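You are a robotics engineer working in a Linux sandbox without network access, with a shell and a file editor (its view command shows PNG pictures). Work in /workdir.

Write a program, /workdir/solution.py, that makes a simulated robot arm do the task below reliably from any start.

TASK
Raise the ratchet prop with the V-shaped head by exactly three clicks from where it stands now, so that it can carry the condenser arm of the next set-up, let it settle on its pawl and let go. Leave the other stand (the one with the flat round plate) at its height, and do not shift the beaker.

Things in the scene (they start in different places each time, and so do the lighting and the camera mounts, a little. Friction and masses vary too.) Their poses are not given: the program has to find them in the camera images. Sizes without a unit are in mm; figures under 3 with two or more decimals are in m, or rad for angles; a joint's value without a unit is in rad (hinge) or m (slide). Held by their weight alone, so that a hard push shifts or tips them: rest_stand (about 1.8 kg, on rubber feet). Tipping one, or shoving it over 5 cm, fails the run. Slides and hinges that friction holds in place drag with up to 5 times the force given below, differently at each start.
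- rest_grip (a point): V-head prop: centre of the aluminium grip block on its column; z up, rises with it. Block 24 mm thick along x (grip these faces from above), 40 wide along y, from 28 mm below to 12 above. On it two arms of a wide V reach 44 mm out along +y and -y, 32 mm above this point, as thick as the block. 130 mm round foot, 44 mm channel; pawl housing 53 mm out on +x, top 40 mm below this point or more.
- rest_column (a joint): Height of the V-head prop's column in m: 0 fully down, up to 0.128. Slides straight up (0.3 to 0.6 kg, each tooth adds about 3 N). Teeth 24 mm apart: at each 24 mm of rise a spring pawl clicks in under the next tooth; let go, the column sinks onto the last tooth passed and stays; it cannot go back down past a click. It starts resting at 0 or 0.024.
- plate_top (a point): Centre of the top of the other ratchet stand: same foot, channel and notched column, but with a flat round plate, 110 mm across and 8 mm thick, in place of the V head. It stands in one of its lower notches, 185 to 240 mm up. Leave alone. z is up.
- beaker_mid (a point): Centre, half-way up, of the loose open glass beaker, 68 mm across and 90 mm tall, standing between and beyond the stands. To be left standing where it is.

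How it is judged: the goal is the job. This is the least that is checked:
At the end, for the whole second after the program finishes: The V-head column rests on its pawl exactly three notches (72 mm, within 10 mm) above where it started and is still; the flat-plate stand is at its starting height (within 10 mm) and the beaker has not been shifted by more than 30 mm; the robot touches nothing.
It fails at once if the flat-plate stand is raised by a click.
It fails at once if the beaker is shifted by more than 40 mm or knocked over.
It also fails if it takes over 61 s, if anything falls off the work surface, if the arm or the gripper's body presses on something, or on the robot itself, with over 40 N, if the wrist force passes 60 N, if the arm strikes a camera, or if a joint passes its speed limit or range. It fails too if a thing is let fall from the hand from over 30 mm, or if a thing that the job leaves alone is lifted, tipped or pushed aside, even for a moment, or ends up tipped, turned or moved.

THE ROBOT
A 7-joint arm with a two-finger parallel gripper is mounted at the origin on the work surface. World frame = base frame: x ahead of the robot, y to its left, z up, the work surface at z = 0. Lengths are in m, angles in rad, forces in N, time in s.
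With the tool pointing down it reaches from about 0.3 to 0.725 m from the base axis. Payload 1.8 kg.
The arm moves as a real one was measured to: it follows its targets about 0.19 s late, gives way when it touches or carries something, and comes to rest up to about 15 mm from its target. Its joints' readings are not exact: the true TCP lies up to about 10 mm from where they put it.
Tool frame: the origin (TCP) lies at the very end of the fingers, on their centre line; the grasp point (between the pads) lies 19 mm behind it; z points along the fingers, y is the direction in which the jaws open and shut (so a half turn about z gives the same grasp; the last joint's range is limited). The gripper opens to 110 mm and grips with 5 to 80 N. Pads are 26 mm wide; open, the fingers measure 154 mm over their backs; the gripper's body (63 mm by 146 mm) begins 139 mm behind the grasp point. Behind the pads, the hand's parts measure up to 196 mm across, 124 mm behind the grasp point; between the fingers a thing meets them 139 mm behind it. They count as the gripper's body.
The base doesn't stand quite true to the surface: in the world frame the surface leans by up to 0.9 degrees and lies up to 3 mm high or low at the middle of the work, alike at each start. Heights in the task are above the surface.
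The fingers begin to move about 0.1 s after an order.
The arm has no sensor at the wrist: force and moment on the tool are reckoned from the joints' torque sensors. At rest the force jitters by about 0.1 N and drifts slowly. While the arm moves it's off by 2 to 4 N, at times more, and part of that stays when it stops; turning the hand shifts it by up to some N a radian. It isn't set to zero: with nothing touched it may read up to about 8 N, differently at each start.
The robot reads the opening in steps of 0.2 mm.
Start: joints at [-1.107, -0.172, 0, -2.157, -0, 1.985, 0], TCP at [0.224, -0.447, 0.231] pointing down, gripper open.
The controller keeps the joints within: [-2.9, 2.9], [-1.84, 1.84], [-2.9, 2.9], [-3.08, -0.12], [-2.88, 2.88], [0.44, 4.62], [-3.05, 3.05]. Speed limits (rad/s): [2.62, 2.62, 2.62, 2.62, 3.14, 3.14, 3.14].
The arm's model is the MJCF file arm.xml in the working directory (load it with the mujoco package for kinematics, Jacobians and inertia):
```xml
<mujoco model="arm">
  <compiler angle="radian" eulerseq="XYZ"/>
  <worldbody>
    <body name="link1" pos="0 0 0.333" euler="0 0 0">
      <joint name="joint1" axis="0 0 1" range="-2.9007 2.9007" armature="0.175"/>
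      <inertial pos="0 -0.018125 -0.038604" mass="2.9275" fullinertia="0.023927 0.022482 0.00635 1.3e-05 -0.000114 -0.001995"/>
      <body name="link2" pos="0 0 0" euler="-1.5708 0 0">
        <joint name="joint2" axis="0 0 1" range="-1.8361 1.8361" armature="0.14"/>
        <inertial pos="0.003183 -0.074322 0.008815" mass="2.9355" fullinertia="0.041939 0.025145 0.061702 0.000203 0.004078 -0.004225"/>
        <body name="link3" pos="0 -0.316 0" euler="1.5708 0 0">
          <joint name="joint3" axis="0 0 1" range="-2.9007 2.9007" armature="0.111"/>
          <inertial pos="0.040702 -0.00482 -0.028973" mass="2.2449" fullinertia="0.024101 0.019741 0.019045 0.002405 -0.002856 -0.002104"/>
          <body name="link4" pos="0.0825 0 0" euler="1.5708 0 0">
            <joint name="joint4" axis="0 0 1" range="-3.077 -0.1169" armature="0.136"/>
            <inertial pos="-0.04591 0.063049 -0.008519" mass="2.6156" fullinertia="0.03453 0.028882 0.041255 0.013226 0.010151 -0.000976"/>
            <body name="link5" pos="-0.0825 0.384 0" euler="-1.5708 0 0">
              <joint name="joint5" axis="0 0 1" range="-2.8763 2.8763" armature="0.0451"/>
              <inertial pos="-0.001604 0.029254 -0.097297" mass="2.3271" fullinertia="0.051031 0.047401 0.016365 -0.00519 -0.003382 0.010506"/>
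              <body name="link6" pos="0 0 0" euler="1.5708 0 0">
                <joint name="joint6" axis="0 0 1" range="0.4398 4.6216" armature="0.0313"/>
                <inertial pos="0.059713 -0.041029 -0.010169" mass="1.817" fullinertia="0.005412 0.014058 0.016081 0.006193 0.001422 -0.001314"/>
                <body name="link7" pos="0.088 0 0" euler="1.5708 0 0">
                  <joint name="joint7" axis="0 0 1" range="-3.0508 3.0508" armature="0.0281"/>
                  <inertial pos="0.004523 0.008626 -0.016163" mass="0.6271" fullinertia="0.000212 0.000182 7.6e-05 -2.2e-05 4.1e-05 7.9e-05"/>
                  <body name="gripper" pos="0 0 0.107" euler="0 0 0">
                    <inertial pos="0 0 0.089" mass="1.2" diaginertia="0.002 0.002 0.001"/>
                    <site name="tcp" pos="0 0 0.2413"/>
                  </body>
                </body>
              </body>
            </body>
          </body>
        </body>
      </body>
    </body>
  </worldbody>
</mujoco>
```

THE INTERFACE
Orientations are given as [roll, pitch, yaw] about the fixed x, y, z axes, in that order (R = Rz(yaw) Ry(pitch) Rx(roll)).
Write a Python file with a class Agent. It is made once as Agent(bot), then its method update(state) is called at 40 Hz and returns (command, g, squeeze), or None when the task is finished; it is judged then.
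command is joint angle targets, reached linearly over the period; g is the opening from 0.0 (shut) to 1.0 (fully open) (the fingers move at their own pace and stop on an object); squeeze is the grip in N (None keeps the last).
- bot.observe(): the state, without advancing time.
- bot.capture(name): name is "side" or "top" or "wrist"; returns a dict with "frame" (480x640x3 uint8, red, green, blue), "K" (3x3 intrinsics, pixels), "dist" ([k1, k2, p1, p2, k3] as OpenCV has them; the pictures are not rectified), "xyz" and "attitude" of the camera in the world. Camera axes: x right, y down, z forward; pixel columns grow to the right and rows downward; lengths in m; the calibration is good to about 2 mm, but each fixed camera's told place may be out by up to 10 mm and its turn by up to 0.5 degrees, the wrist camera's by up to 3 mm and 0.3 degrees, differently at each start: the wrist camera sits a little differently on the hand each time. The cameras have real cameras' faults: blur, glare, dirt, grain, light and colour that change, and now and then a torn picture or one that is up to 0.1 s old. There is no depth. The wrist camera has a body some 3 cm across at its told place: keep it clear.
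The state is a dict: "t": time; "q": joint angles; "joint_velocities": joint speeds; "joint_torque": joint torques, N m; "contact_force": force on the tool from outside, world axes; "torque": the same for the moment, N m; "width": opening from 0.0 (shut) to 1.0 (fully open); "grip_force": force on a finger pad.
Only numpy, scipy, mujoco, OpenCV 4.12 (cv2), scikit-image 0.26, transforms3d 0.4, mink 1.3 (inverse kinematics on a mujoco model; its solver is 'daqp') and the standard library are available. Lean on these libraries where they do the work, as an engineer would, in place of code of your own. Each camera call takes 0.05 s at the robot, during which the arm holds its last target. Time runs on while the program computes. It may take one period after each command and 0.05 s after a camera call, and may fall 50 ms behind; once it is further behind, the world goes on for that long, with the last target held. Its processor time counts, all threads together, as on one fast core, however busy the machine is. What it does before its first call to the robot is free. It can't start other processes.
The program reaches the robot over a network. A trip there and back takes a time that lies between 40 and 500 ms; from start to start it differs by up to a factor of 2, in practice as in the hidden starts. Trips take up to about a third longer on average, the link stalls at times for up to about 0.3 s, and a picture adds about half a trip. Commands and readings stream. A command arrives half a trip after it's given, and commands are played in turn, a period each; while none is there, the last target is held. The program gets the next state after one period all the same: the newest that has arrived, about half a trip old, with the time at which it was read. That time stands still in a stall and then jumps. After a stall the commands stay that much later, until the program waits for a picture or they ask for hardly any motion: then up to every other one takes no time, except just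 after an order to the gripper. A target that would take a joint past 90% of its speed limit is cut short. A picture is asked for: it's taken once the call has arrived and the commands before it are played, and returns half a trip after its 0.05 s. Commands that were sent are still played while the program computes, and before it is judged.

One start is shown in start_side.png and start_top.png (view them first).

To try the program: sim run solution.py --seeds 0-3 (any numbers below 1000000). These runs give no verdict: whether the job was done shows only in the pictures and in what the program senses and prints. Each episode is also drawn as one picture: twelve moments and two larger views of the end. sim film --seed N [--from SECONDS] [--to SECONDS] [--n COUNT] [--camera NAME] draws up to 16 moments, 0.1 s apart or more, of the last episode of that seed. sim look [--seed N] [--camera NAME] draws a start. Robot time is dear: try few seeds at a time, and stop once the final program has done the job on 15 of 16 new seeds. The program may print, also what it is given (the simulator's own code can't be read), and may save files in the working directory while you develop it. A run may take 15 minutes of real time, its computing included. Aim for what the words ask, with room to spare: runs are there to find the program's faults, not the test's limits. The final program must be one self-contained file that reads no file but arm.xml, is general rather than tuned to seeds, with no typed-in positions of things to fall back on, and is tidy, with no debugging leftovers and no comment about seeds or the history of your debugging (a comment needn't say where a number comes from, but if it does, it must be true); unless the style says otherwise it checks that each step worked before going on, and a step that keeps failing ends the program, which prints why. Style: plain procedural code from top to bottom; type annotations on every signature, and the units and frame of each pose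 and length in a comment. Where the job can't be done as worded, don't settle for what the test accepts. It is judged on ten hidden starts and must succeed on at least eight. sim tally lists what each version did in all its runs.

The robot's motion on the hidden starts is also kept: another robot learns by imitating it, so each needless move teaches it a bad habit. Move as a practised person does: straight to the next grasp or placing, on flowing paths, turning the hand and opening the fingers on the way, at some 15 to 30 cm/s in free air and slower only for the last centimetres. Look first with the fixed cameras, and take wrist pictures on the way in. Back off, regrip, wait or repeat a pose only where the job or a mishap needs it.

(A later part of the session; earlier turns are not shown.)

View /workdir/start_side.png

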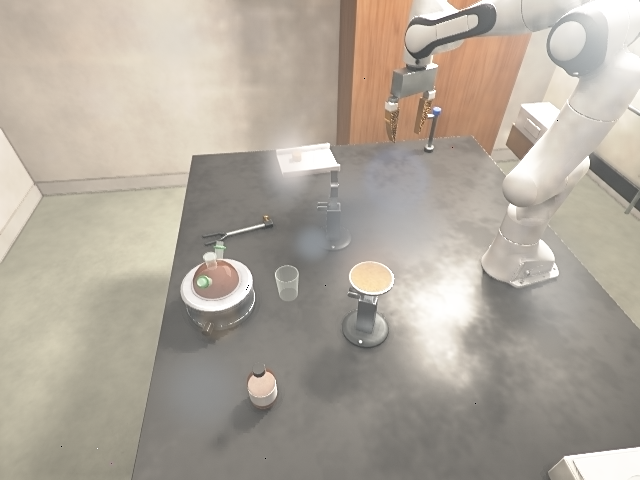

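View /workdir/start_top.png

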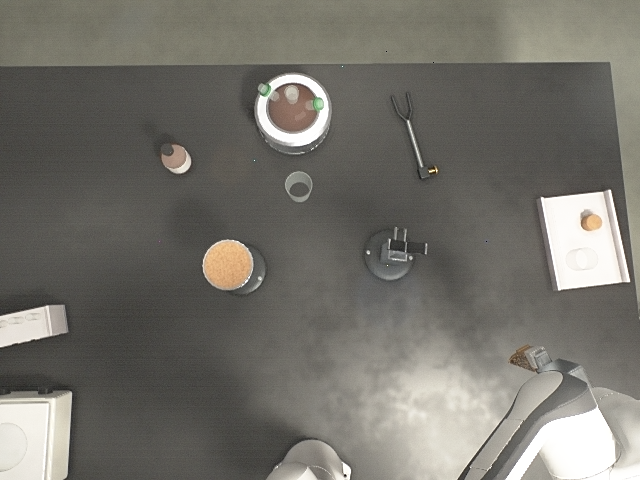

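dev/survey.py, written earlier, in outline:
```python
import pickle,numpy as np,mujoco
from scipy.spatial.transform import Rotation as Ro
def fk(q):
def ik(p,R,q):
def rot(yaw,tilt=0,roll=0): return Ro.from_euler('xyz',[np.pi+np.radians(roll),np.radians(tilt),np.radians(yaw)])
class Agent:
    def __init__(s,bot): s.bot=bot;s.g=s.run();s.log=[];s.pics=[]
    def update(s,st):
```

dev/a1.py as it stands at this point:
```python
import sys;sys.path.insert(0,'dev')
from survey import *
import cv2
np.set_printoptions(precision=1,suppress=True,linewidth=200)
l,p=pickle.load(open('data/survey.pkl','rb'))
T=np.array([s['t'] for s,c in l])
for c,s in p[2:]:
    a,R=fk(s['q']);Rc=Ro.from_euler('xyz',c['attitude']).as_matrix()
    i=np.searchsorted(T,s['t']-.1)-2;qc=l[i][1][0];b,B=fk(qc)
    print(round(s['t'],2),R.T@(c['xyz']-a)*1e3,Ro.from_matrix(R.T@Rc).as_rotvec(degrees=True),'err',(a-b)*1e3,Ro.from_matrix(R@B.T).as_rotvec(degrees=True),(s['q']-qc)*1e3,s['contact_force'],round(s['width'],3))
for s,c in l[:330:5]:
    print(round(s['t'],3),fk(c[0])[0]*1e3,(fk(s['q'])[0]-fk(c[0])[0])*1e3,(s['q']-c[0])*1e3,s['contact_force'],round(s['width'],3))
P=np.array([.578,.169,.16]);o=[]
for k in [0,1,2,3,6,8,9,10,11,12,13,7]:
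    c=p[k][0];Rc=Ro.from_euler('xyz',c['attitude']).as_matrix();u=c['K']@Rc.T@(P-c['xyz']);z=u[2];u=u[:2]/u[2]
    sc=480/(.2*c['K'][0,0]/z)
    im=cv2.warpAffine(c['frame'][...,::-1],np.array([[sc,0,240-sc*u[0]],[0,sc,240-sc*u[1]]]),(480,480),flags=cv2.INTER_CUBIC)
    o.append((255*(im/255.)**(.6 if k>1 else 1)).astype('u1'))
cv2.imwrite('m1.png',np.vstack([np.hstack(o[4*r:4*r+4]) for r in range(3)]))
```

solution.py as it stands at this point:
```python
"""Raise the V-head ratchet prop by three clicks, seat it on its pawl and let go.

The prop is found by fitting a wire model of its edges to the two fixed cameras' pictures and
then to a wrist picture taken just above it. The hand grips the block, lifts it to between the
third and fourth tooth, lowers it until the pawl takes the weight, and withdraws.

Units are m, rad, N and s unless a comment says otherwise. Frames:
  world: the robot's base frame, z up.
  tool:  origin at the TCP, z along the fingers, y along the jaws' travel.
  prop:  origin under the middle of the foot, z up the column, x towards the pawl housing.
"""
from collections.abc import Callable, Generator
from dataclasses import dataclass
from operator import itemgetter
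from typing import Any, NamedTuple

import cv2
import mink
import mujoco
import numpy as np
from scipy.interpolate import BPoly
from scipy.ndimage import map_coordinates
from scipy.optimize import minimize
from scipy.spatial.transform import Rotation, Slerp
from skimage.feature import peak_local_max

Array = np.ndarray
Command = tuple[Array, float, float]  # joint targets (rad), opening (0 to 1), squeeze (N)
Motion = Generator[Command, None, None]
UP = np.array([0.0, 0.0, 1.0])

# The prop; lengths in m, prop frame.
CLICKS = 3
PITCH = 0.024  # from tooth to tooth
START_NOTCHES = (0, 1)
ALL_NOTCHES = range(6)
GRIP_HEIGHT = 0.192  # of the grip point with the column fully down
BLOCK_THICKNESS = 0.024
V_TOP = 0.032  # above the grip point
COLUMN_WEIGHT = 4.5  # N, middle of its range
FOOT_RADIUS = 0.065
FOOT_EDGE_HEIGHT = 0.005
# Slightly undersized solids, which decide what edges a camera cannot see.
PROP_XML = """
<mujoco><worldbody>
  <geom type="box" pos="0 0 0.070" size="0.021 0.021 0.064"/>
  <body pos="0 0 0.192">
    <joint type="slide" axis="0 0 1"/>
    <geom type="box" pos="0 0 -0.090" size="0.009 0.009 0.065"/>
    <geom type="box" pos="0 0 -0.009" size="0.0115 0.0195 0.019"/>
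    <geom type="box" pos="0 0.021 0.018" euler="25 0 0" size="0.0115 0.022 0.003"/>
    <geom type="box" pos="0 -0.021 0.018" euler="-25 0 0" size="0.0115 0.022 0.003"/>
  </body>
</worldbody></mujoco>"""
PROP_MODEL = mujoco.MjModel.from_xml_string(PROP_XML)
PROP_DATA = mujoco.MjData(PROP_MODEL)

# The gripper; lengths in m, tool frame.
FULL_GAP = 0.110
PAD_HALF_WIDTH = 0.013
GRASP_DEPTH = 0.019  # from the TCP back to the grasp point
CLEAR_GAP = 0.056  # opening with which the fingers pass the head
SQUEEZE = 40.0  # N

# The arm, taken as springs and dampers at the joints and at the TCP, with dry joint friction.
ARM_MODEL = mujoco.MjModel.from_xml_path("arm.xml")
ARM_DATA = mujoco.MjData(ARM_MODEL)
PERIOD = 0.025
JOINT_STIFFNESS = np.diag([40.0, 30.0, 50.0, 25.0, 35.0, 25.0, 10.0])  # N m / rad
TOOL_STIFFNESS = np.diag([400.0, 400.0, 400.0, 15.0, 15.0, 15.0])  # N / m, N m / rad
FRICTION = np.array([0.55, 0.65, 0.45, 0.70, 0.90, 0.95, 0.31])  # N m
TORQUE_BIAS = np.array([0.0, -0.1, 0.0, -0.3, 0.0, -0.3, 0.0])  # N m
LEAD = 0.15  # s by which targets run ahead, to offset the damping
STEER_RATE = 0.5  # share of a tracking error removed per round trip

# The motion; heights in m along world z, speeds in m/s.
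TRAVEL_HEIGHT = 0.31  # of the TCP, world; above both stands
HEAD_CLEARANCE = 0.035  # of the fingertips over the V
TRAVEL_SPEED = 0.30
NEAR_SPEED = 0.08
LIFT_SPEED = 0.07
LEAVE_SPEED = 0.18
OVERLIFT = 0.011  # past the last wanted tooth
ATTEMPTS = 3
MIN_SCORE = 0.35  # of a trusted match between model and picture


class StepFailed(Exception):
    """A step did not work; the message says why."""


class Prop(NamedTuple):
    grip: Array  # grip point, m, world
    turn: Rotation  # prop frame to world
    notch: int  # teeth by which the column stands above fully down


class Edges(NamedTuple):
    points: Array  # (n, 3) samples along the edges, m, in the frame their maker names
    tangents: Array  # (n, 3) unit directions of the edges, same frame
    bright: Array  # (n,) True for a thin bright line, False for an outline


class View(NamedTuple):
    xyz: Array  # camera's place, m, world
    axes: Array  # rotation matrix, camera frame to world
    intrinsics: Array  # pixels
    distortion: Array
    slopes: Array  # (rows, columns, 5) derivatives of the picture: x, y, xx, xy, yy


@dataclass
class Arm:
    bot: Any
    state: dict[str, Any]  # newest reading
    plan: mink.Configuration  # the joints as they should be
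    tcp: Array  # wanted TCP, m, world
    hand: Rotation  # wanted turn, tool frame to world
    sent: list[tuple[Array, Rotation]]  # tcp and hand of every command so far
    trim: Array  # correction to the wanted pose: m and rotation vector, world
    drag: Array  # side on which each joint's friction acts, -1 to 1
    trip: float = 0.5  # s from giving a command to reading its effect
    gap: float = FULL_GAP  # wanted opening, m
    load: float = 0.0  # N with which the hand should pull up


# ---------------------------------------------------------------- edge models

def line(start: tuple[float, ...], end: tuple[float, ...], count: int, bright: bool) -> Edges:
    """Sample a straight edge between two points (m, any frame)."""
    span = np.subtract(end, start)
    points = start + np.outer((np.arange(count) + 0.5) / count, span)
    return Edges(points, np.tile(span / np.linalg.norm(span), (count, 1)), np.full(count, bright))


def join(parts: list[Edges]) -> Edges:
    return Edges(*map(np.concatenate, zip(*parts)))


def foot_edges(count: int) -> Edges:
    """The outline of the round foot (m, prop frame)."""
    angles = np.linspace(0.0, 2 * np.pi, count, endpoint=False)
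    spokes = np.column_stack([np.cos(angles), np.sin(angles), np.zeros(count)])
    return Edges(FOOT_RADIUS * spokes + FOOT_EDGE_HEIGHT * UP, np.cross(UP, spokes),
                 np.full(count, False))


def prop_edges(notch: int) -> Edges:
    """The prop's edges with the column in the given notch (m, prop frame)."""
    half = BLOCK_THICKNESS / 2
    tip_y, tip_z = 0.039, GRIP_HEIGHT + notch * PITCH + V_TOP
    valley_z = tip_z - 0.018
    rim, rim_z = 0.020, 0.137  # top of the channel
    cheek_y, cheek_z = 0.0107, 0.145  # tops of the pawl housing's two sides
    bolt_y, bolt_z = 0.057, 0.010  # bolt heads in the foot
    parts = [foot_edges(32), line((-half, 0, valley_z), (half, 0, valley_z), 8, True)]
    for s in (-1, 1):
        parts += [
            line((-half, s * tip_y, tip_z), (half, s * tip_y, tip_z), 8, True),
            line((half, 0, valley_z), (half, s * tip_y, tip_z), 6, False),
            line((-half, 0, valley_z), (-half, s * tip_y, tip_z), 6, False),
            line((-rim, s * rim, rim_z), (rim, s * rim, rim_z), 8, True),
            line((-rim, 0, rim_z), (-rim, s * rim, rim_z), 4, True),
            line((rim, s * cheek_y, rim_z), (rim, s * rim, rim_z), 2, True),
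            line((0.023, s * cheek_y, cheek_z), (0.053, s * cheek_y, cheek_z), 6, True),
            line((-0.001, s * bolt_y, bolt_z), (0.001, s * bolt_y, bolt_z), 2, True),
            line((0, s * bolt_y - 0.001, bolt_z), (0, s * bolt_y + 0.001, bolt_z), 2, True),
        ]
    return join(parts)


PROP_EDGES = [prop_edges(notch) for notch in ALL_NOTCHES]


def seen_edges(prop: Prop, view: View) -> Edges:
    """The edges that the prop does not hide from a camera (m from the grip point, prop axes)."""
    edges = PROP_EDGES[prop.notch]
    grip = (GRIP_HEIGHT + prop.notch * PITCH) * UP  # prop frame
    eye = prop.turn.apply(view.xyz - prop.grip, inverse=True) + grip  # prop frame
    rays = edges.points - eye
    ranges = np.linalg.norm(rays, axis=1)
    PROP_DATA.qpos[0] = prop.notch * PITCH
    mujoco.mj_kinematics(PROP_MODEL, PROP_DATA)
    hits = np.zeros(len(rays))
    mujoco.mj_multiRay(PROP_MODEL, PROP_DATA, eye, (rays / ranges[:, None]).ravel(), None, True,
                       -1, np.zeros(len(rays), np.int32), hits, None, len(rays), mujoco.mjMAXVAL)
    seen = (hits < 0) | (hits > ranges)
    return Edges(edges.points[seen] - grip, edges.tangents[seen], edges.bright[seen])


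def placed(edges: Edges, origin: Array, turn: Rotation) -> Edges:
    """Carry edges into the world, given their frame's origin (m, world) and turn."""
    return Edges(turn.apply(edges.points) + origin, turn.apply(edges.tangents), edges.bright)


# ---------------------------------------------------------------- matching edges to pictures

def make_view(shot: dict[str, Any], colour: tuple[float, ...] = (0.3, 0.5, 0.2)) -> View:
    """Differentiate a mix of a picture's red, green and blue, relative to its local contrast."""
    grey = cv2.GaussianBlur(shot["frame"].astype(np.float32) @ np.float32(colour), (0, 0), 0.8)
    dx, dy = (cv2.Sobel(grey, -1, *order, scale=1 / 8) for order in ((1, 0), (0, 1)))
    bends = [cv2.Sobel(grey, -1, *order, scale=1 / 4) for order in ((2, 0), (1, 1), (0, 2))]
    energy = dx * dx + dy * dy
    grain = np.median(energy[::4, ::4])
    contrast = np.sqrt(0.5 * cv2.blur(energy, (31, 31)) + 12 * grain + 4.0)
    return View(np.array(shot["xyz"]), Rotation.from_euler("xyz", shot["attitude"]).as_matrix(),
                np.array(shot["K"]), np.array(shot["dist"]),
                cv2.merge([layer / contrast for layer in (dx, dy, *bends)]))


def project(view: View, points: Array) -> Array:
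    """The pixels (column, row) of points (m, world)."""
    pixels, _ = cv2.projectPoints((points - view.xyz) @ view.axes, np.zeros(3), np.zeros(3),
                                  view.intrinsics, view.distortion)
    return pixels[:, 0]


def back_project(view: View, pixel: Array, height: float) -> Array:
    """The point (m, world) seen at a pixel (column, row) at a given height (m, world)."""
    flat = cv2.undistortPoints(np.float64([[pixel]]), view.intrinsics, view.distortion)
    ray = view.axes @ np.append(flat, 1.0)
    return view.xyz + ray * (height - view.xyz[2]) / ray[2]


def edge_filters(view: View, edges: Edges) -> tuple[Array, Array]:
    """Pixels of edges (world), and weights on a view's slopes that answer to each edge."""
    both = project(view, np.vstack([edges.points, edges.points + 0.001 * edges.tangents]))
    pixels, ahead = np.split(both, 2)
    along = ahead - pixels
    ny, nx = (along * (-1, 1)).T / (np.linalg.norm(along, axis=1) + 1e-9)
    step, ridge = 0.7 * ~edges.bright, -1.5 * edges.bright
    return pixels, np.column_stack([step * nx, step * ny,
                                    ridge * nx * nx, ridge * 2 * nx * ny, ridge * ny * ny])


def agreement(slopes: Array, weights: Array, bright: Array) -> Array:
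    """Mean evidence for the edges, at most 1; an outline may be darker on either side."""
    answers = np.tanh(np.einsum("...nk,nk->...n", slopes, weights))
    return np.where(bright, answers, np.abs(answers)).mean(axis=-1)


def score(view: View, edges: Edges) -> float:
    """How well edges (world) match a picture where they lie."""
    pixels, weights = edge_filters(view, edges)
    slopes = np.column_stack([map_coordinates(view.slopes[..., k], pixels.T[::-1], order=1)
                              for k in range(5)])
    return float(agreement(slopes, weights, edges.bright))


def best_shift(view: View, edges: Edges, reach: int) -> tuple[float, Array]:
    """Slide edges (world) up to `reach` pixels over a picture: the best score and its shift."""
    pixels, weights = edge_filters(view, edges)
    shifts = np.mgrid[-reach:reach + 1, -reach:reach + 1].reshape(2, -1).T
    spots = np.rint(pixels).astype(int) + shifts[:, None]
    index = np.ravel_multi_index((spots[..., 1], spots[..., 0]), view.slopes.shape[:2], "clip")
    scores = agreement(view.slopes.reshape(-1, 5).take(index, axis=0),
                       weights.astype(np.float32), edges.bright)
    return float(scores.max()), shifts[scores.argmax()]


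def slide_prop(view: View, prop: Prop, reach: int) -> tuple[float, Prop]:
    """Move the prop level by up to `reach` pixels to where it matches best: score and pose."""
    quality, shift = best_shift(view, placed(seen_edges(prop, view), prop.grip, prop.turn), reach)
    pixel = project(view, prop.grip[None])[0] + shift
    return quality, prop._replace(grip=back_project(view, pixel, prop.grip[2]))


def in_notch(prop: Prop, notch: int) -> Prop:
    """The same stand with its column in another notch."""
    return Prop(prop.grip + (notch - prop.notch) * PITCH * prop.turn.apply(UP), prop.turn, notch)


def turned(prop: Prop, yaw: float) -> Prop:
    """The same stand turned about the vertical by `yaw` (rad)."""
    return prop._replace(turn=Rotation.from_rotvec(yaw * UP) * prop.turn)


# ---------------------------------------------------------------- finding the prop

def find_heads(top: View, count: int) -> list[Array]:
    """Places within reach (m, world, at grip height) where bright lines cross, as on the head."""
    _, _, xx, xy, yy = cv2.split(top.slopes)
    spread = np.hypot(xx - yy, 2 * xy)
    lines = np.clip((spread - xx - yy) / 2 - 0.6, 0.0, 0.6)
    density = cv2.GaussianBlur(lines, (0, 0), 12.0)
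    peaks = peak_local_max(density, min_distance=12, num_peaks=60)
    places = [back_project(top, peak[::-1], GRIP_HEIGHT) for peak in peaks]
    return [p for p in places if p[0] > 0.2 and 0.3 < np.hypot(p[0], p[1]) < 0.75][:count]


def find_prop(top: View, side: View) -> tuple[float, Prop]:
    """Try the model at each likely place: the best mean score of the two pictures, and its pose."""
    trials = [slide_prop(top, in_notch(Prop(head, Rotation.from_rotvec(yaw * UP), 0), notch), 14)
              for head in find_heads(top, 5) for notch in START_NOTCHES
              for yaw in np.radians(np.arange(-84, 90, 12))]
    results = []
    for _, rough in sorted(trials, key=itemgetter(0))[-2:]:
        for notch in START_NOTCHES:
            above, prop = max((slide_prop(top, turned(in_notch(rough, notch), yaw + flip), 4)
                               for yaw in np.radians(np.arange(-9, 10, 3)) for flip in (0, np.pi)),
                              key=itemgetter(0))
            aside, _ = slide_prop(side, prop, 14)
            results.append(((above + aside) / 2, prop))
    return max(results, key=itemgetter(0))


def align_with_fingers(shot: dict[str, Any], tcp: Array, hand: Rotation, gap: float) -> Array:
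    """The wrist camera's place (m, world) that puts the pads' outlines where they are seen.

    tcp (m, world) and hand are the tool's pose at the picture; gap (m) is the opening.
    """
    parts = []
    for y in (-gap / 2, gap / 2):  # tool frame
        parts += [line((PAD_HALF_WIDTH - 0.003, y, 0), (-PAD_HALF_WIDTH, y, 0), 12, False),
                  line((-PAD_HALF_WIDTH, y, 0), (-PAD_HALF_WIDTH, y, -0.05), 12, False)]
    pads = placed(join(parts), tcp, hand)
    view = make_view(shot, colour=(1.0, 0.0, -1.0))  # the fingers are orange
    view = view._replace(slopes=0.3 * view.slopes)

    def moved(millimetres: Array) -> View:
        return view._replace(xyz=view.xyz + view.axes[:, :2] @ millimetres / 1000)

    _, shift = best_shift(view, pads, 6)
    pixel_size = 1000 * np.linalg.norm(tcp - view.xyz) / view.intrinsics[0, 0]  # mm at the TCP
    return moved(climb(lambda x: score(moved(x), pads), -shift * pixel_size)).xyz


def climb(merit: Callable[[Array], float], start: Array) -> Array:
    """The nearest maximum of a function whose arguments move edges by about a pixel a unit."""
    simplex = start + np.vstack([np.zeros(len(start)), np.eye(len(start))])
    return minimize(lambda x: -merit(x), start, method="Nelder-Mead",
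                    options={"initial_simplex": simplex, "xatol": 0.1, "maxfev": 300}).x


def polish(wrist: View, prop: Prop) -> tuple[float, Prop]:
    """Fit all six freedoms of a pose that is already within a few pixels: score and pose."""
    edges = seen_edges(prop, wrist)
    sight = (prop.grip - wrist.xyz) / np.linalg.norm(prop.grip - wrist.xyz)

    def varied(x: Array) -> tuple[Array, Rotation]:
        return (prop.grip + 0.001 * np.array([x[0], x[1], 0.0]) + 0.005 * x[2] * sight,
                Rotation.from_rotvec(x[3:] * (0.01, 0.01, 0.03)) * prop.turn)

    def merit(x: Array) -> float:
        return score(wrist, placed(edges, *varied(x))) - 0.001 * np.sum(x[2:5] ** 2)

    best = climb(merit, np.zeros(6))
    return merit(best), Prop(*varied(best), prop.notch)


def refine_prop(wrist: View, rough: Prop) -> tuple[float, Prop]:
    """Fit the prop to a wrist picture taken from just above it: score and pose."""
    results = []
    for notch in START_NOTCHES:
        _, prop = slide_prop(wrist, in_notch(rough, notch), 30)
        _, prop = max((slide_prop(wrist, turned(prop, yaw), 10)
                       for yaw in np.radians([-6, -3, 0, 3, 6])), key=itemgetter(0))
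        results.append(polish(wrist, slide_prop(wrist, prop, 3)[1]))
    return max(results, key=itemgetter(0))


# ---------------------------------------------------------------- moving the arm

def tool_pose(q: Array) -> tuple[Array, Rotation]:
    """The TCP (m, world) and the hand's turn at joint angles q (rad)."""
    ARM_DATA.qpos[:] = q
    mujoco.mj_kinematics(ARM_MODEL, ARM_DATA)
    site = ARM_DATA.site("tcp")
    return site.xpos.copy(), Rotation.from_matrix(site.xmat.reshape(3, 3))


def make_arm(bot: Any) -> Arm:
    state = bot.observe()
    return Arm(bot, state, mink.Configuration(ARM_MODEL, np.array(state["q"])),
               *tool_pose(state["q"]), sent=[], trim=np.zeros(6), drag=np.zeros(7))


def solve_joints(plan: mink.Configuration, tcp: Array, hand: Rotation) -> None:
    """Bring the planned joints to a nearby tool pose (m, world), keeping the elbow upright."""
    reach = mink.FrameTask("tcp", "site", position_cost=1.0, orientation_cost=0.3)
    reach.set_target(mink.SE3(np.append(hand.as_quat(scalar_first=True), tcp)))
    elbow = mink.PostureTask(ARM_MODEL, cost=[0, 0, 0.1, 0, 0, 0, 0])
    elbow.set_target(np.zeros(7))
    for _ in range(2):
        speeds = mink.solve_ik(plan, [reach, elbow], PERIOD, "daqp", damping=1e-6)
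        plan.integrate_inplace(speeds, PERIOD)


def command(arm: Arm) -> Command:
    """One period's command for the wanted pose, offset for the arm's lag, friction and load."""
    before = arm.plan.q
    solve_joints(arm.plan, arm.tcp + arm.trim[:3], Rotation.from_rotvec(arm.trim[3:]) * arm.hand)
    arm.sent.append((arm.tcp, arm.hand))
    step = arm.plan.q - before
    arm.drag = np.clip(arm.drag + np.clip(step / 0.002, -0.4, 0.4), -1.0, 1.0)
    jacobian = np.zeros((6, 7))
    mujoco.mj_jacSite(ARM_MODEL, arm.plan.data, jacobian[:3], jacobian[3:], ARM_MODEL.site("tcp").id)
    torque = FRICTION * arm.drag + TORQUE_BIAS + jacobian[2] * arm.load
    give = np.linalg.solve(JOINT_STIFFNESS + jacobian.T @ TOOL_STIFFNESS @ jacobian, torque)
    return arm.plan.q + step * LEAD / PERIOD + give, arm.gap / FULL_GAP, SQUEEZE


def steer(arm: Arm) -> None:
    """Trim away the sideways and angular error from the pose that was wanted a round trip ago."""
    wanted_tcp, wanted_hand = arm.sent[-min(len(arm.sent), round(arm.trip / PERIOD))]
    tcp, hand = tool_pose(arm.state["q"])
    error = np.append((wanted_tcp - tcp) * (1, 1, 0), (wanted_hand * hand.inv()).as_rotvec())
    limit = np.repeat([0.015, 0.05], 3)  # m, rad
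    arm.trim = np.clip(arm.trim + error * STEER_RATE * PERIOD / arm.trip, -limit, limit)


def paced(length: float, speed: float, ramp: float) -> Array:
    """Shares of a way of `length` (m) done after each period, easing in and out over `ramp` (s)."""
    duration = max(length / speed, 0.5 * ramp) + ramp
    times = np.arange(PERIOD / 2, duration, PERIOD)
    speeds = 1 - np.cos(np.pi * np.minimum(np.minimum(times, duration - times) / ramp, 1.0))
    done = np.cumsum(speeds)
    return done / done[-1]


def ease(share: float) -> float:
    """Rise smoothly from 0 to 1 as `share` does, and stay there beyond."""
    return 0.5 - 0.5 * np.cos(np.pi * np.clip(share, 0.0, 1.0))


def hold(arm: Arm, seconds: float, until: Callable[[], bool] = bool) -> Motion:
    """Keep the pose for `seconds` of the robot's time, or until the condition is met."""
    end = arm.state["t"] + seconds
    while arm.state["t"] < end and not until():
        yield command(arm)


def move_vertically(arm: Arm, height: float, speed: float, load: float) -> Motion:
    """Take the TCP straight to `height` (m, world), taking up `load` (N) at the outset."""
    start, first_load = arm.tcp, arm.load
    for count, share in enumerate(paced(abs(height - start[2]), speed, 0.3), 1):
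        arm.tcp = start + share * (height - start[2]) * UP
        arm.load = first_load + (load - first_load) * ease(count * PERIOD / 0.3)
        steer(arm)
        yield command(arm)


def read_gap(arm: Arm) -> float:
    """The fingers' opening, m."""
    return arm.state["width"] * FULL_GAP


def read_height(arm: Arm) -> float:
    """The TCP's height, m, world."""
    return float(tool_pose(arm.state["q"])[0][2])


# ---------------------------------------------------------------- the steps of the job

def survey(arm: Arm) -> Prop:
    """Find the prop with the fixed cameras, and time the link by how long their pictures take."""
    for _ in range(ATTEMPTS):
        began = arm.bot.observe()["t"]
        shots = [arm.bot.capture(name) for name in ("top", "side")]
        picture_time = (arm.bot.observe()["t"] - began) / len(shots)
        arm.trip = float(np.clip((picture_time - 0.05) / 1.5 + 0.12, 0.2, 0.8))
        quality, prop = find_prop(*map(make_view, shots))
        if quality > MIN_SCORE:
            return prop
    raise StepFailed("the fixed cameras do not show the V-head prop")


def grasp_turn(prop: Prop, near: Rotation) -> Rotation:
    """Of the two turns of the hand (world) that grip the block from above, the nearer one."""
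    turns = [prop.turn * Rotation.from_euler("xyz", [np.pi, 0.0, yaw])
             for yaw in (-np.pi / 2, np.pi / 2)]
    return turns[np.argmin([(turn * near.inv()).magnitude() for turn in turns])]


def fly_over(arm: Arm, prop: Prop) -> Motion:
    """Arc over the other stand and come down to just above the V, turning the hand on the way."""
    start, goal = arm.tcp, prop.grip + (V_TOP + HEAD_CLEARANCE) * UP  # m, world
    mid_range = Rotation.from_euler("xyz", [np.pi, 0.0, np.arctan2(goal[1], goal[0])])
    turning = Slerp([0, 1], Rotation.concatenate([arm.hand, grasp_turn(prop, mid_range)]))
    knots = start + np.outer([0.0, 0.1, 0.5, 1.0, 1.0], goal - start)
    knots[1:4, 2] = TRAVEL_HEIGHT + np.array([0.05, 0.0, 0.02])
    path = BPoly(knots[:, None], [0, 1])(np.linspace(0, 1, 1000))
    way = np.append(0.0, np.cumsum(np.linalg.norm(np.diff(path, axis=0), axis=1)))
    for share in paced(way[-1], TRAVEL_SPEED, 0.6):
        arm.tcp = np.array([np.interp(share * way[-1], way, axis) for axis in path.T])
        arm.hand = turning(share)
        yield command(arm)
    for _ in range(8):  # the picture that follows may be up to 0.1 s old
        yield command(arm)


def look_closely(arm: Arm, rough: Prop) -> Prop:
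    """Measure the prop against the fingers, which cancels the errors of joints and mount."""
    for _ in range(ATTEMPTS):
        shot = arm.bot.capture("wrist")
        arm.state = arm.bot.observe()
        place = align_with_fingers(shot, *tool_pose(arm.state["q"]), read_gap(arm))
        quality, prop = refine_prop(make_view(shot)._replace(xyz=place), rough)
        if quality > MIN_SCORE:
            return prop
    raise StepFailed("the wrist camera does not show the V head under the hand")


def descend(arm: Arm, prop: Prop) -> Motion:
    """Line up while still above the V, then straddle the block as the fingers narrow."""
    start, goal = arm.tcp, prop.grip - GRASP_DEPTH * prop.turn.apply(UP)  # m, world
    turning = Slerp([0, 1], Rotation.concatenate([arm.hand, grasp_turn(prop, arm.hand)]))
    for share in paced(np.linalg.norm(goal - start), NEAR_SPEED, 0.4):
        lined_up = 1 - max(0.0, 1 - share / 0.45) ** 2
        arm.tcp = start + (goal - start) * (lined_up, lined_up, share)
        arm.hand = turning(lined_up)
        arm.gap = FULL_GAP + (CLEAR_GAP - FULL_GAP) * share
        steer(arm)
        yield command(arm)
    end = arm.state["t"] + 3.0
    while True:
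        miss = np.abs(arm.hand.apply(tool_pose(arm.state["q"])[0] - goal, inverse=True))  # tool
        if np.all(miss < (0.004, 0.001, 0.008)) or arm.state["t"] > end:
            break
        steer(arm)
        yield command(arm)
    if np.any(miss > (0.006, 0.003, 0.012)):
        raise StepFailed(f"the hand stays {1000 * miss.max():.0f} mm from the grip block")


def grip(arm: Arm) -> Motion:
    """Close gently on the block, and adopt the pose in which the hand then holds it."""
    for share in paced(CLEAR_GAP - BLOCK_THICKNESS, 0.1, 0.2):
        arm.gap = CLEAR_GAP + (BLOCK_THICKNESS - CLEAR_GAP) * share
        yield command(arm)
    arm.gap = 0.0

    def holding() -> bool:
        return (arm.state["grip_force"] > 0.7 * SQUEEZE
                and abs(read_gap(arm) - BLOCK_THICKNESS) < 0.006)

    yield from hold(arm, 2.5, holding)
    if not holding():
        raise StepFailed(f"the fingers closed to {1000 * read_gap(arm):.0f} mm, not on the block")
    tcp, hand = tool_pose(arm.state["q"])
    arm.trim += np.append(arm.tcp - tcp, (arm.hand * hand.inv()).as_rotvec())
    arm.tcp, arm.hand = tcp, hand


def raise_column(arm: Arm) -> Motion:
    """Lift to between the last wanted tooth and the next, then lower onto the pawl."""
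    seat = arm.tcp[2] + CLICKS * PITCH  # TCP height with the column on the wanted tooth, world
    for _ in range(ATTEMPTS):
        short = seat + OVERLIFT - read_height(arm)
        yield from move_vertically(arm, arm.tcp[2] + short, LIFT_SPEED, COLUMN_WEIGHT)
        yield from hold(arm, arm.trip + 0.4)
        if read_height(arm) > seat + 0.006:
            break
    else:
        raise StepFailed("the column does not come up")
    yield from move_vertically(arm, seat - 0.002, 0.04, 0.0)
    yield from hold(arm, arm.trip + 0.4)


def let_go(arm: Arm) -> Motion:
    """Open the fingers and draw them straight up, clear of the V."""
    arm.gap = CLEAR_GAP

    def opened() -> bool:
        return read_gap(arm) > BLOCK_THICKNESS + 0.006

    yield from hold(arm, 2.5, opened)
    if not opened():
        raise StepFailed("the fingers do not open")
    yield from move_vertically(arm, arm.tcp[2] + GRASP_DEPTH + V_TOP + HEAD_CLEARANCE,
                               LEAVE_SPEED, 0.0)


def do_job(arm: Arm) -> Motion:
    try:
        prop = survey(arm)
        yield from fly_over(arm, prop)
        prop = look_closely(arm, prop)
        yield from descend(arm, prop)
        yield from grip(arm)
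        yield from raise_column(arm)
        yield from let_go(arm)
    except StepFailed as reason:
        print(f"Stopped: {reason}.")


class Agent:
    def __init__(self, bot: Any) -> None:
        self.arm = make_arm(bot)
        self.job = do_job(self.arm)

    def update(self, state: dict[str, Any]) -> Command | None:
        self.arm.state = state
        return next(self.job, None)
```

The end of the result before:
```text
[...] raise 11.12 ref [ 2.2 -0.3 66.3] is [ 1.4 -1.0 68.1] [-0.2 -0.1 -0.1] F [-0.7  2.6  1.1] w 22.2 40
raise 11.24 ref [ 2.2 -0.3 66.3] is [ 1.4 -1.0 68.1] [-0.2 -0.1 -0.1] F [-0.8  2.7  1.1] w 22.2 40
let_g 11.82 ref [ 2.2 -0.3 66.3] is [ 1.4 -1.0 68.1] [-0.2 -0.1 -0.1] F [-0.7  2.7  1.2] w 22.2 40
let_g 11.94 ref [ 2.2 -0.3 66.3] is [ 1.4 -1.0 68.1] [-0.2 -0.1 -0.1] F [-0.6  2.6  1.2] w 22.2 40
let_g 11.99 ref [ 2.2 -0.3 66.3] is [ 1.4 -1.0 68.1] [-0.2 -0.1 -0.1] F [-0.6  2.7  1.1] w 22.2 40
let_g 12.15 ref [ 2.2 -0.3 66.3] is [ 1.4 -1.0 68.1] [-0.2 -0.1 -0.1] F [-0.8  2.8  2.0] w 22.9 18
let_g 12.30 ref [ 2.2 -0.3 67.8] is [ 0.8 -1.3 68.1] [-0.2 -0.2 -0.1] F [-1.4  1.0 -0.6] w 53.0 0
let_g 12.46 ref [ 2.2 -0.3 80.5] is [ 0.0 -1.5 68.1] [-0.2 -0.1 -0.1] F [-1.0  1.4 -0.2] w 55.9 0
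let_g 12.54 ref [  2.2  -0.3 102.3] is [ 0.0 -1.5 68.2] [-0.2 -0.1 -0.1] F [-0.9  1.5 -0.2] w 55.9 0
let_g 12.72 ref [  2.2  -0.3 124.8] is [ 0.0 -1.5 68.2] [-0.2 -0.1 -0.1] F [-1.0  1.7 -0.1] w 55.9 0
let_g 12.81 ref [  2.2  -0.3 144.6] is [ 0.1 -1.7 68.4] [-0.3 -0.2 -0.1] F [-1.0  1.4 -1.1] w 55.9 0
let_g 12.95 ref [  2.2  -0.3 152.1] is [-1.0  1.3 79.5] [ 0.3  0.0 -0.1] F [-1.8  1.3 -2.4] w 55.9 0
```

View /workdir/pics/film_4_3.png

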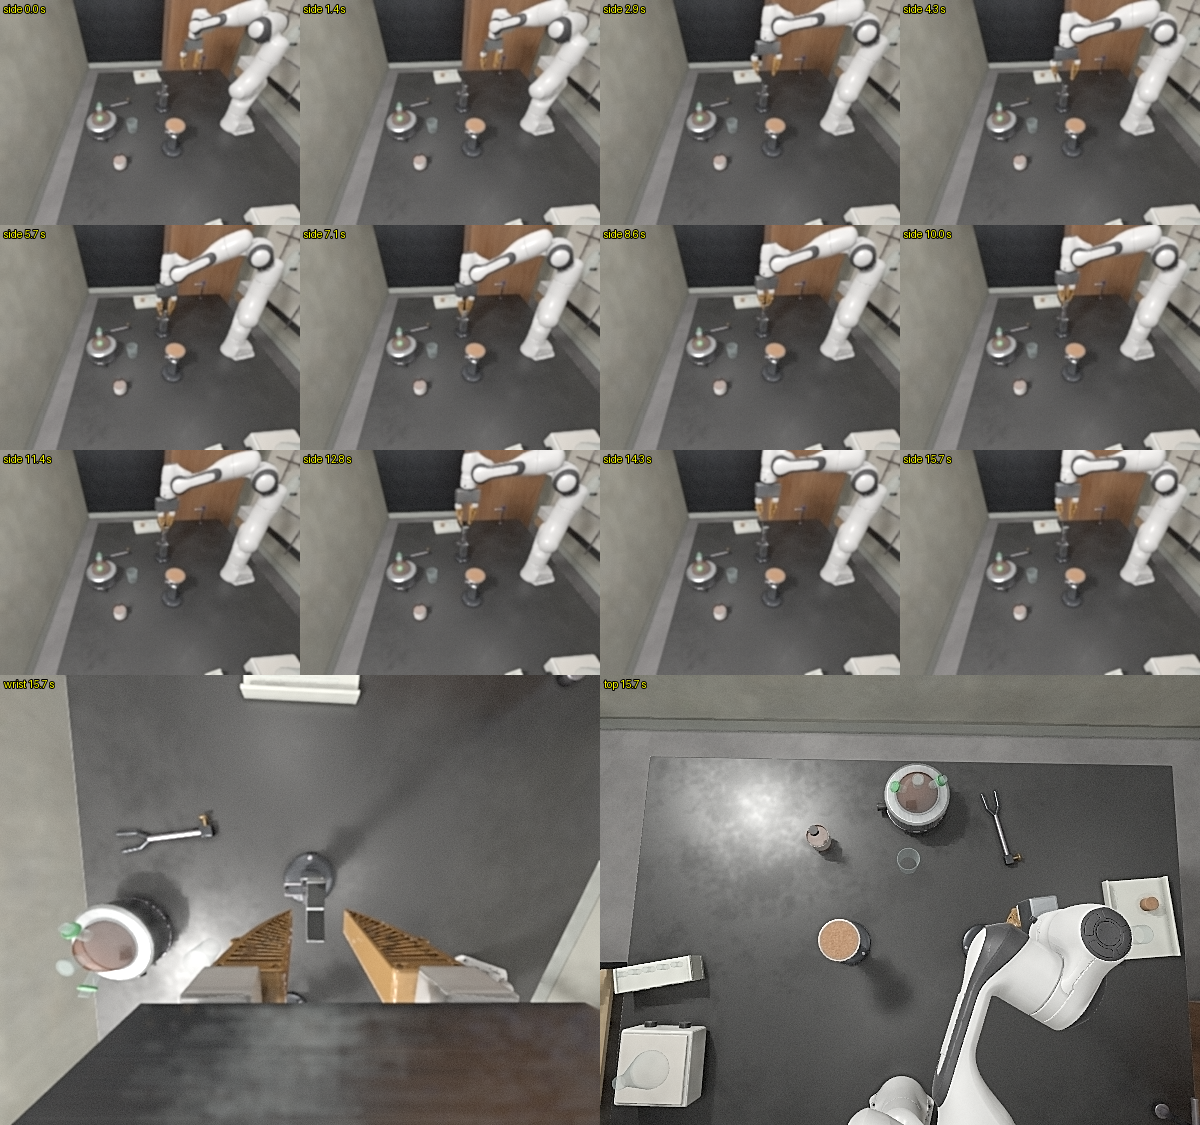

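```bash
cd /workdir; cat > dev/a5.py <<'E'
import sys,glob;sys.path.insert(0,'dev')
from survey import *
from scipy.optimize import least_squares
from multiprocessing import Pool
np.set_printoptions(precision=2,suppress=True,linewidth=200)
S=[]
l,p=pickle.load(open('data/survey.pkl','rb'));l=l[1:-1]
T=np.array([s['t'] for s,c in l]);Q=np.array([s['q'] for s,c in l]);C=np.array([c[0] for s,c in l])
cut=[0]+[np.searchsorted(T,s['t']-.03) for c,s in p[2:]]
if len(sys.argv)<2:
  for k in (0,1,4,5,6,7,8): a,e=cut[k:k+2];S.append((T[a:e],Q[a:e],C[a:e],None))
for f in sorted(glob.glob('data/r*'))[-10:]:
    L,P,R=pickle.load(open(f,'rb'))
    for ph,nx in(('fly_over','look_closely'),('descend','grip')):
        l=[x for x in L if x[0]==ph][1:];e=[x[3]['q'] for x in P if x[1]==nx]
        S.append((np.array([x[1]['t'] for x in l]),np.array([x[1]['q'] for x in l]),np.array([x[2][0] for x in l]),e[0] if e else None))
m.opt.gravity[:]=0;m.opt.timestep=.004;m.opt.integrator=3;m.dof_solimp[:,:2]=.999;m.dof_solref[:,0]=.008
def res(x):
    kx=np.repeat(x[:2],3);dx=np.repeat(x[2:4],3);m.dof_damping[:]=x[4:11];m.dof_frictionloss[:]=abs(x[11:18]);b=x[18:25];o=[];J=np.zeros((6,7));kq=x[25:32]
    for k,(T,Q,C,qe) in enumerate(S):
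        n=np.arange(len(T))*.025;t=np.median(T-n)+n+np.interp(n,np.linspace(0,n[-1],3),x[32+3*k:35+3*k]);ts=np.arange(T[0],T[-1]+.6,.004)
        U=np.array([np.interp(ts,t,c) for c in C.T]).T;d.qpos[:]=Q[0];d.qvel[:]=0;mujoco.mj_forward(m,d);r=[]
        for u in U:
            r.append(d.qpos.copy());mujoco.mj_jacSite(m,d,J[:3],J[3:],0);E=u-d.qpos
            d.qfrc_applied[:]=kq*E+J.T@(kx*(J@E)-dx*(J@d.qvel))-b;mujoco.mj_step(m,d)
        o.append(np.array([np.interp(T,ts,c) for c in np.array(r).T]).T-Q)
        if qe is not None:o.append(np.tile(r[-1]-qe,(10,1)))
    return np.vstack(o).ravel()*1e3
x0=np.r_[400,15,37,2,7,7,7,5,4,2,1.3,.55,.65,.45,.7,.9,.95,.33,np.zeros(7),40,30,50,25,35,25,10,np.ones(3*len(S))*.33];sc=np.r_[x0[:18],np.ones(7),x0[25:]]
def f(y): return np.r_[res(x0+(y-1)*sc),(y[25:32]-1)*3000]
with Pool(4) as P:
    def jac(y):
        r=P.map(f,[y]+list(y+.01*np.eye(len(y))));return ((np.array(r[1:])-r[0])/.01).T
    s=least_squares(f,np.ones(len(x0)),jac,max_nfev=12)
    s=least_squares(f,s.x,jac,loss='soft_l1',f_scale=2,max_nfev=30)
x=x0+(s.x-1)*sc;print(x[:4],x[4:11],x[11:18],x[18:25],x[25:32],x[32:].reshape(-1,3),sep='\n');r=s.fun.reshape(-1,7);print(np.median(abs(r),0),r.std(0))
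E
time OMP_NUM_THREADS=1 python dev/a5.py
cat > dev/ov.py <<'E'
import sys,pickle,glob;sys.path.insert(0,'.')
from solution import *
np.set_printoptions(precision=1,suppress=True,linewidth=220)
o=[]
for f in sorted(glob.glob('data/r*'))[int(sys.argv[1]):]:
    L,P,R=pickle.load(open(f,'rb'));q,p=find_prop(make_view(P[0][2]),make_view(P[1][2]));print(f,'%.2f'%q,p.notch);g0=None
    for n,ph,c,s in P:
        if n!='wrist':continue
        tcp,H=tool_pose(s['q']);pl=align_with_fingers(c,tcp,H,s['width']*.11)
        own=H.inv().apply(pl-c['xyz'])
        if ph=='look_closely':off=own
        v=make_view(c)._replace(xyz=c['xyz']+H.apply(off))
        if ph=='look_closely': q,p=refine_prop(v,p);p0=p
        else: q,p=polish(v,slide_prop(v,in_notch(p0,p0.notch+(0 if ph=='grip' else 3)),5)[1])
        print(' ',ph,'%.2f'%q,p.notch,'d',p0.turn.inv().apply(p.grip-p0.grip)*1e3,p.turn.as_euler('xyz',degrees=True),'mount',own*1e3,'cam',H.inv().apply(c['xyz']-tcp)*1e3,'tcp',p.turn.inv().apply(tcp-p.grip)*1e3)
        u=np.array([275,170]);im=cv2.resize(c['frame'][u[1]:u[1]+150,u[0]:u[0]+150,::-1],None,fx=3,fy=3,interpolation=2);im=(255*(im/255.)**.7).astype('u1')
        pads=H.apply([[x,y*s['width']*.055,0] for x in(-.013,0,.013) for y in(-1,1)])+tcp
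        for w in project(v,np.vstack([pads,placed(seen_edges(p,v),p.grip,p.turn).points])): cv2.circle(im,tuple(((w-u+.5)*3).astype(int).tolist()),1,(0,0,255),-1)
        o.append(im)
o+=[o[0]*0]*(-len(o)%4)
cv2.imwrite('m1.png',np.vstack([np.hstack(o[r:r+4]) for r in range(0,len(o),4)]))
E
python dev/ov.py 0
```

View /workdir/m1.png

```text
[284.16  18.23  32.22   2.83]
[6.47 6.71 6.24 5.49 3.78 2.01 1.23]
[0.66 0.77 0.59 0.63 1.   1.03 0.37]
[-0.15 -0.17 -0.23 -0.39  0.09 -0.38 -0.  ]
[40.01 30.01 50.   25.   35.02 25.   10.  ]
[[ 0.31  0.34  0.42]
 [ 0.3   0.29  0.33]
 [ 0.37  0.33  0.33]
 [ 0.3   0.31  0.33]
 [ 0.31  0.36 -0.8 ]
 [ 0.27  0.39  2.56]
 [ 0.29  0.36  0.33]
 [ 0.39  0.4   0.4 ]
 [ 0.44  0.45  0.54]
 [ 0.41  0.47  0.46]
 [ 0.43  0.48  0.44]]
[1.4  1.59 1.4  1.44 1.28 1.56 1.19] [3.36 3.58 3.01 2.73 2.98 2.57 3.17]
data/r1799215423144447488.pkl 0.68 0
  look_closely 0.76 0 d [0. 0. 0.] [ 0.4 -0.3  9.6] mount [1.7 0.9 0.4] cam [  70.6  -21.1 -217.5] tcp [ 9.3  1.6 59.7]
  grip 0.73 0 d [1.4 2.3 0.6] [0.3 1.1 9.5] mount [3.3 0.1 0.7] cam [  69.7  -19.9 -221.6] tcp [  2.5  -0.9 -20.4]
  let_go 0.71 3 d [ 1.7  3.3 70.1] [-0.7 -0.4  8.7] mount [23.5 -6.4  5.2] cam [  70.1  -20.3 -221.2] tcp [  1.2  -1.5 -18.7]
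  end 0.78 3 d [-0.5  2.6 63.7] [-0.6 -0.4  8.2] mount [3.  0.8 0.7] cam [  70.1  -20.3 -221.2] tcp [ 2.8 -4.5 76.9]
data/r1799215423357070285.pkl 0.69 1
  look_closely 0.76 1 d [0. 0. 0.] [ 0.3  0.4 44.9] mount [0.3 0.9 0.1] cam [  70.5  -22.  -217.3] tcp [ 7.3  6.1 62.4]
  grip 0.72 1 d [ 2.   1.2 -2.1] [ 0.2  0.6 45.7] mount [ 1.9 -0.1  0.4] cam [  69.8  -20.3 -220.9] tcp [ -1.8  -1.5 -20.8]
  let_go 0.72 4 d [ 0.1  1.2 65.9] [ 0.   0.5 44.8] mount [21.2 -6.5  4.7] cam [  70.1  -20.3 -221.2] tcp [  1.   -1.9 -16.8]
  end 0.75 4 d [-1.6 -1.  66.8] [ 0.6  0.8 44.6] mount [ 1.6 -0.4  0.4] cam [  70.1  -20.3 -221.2] tcp [ 2.1  5.  70. ]

real	0m29.883s
user	1m29.438s
sys	0m0.171s
```

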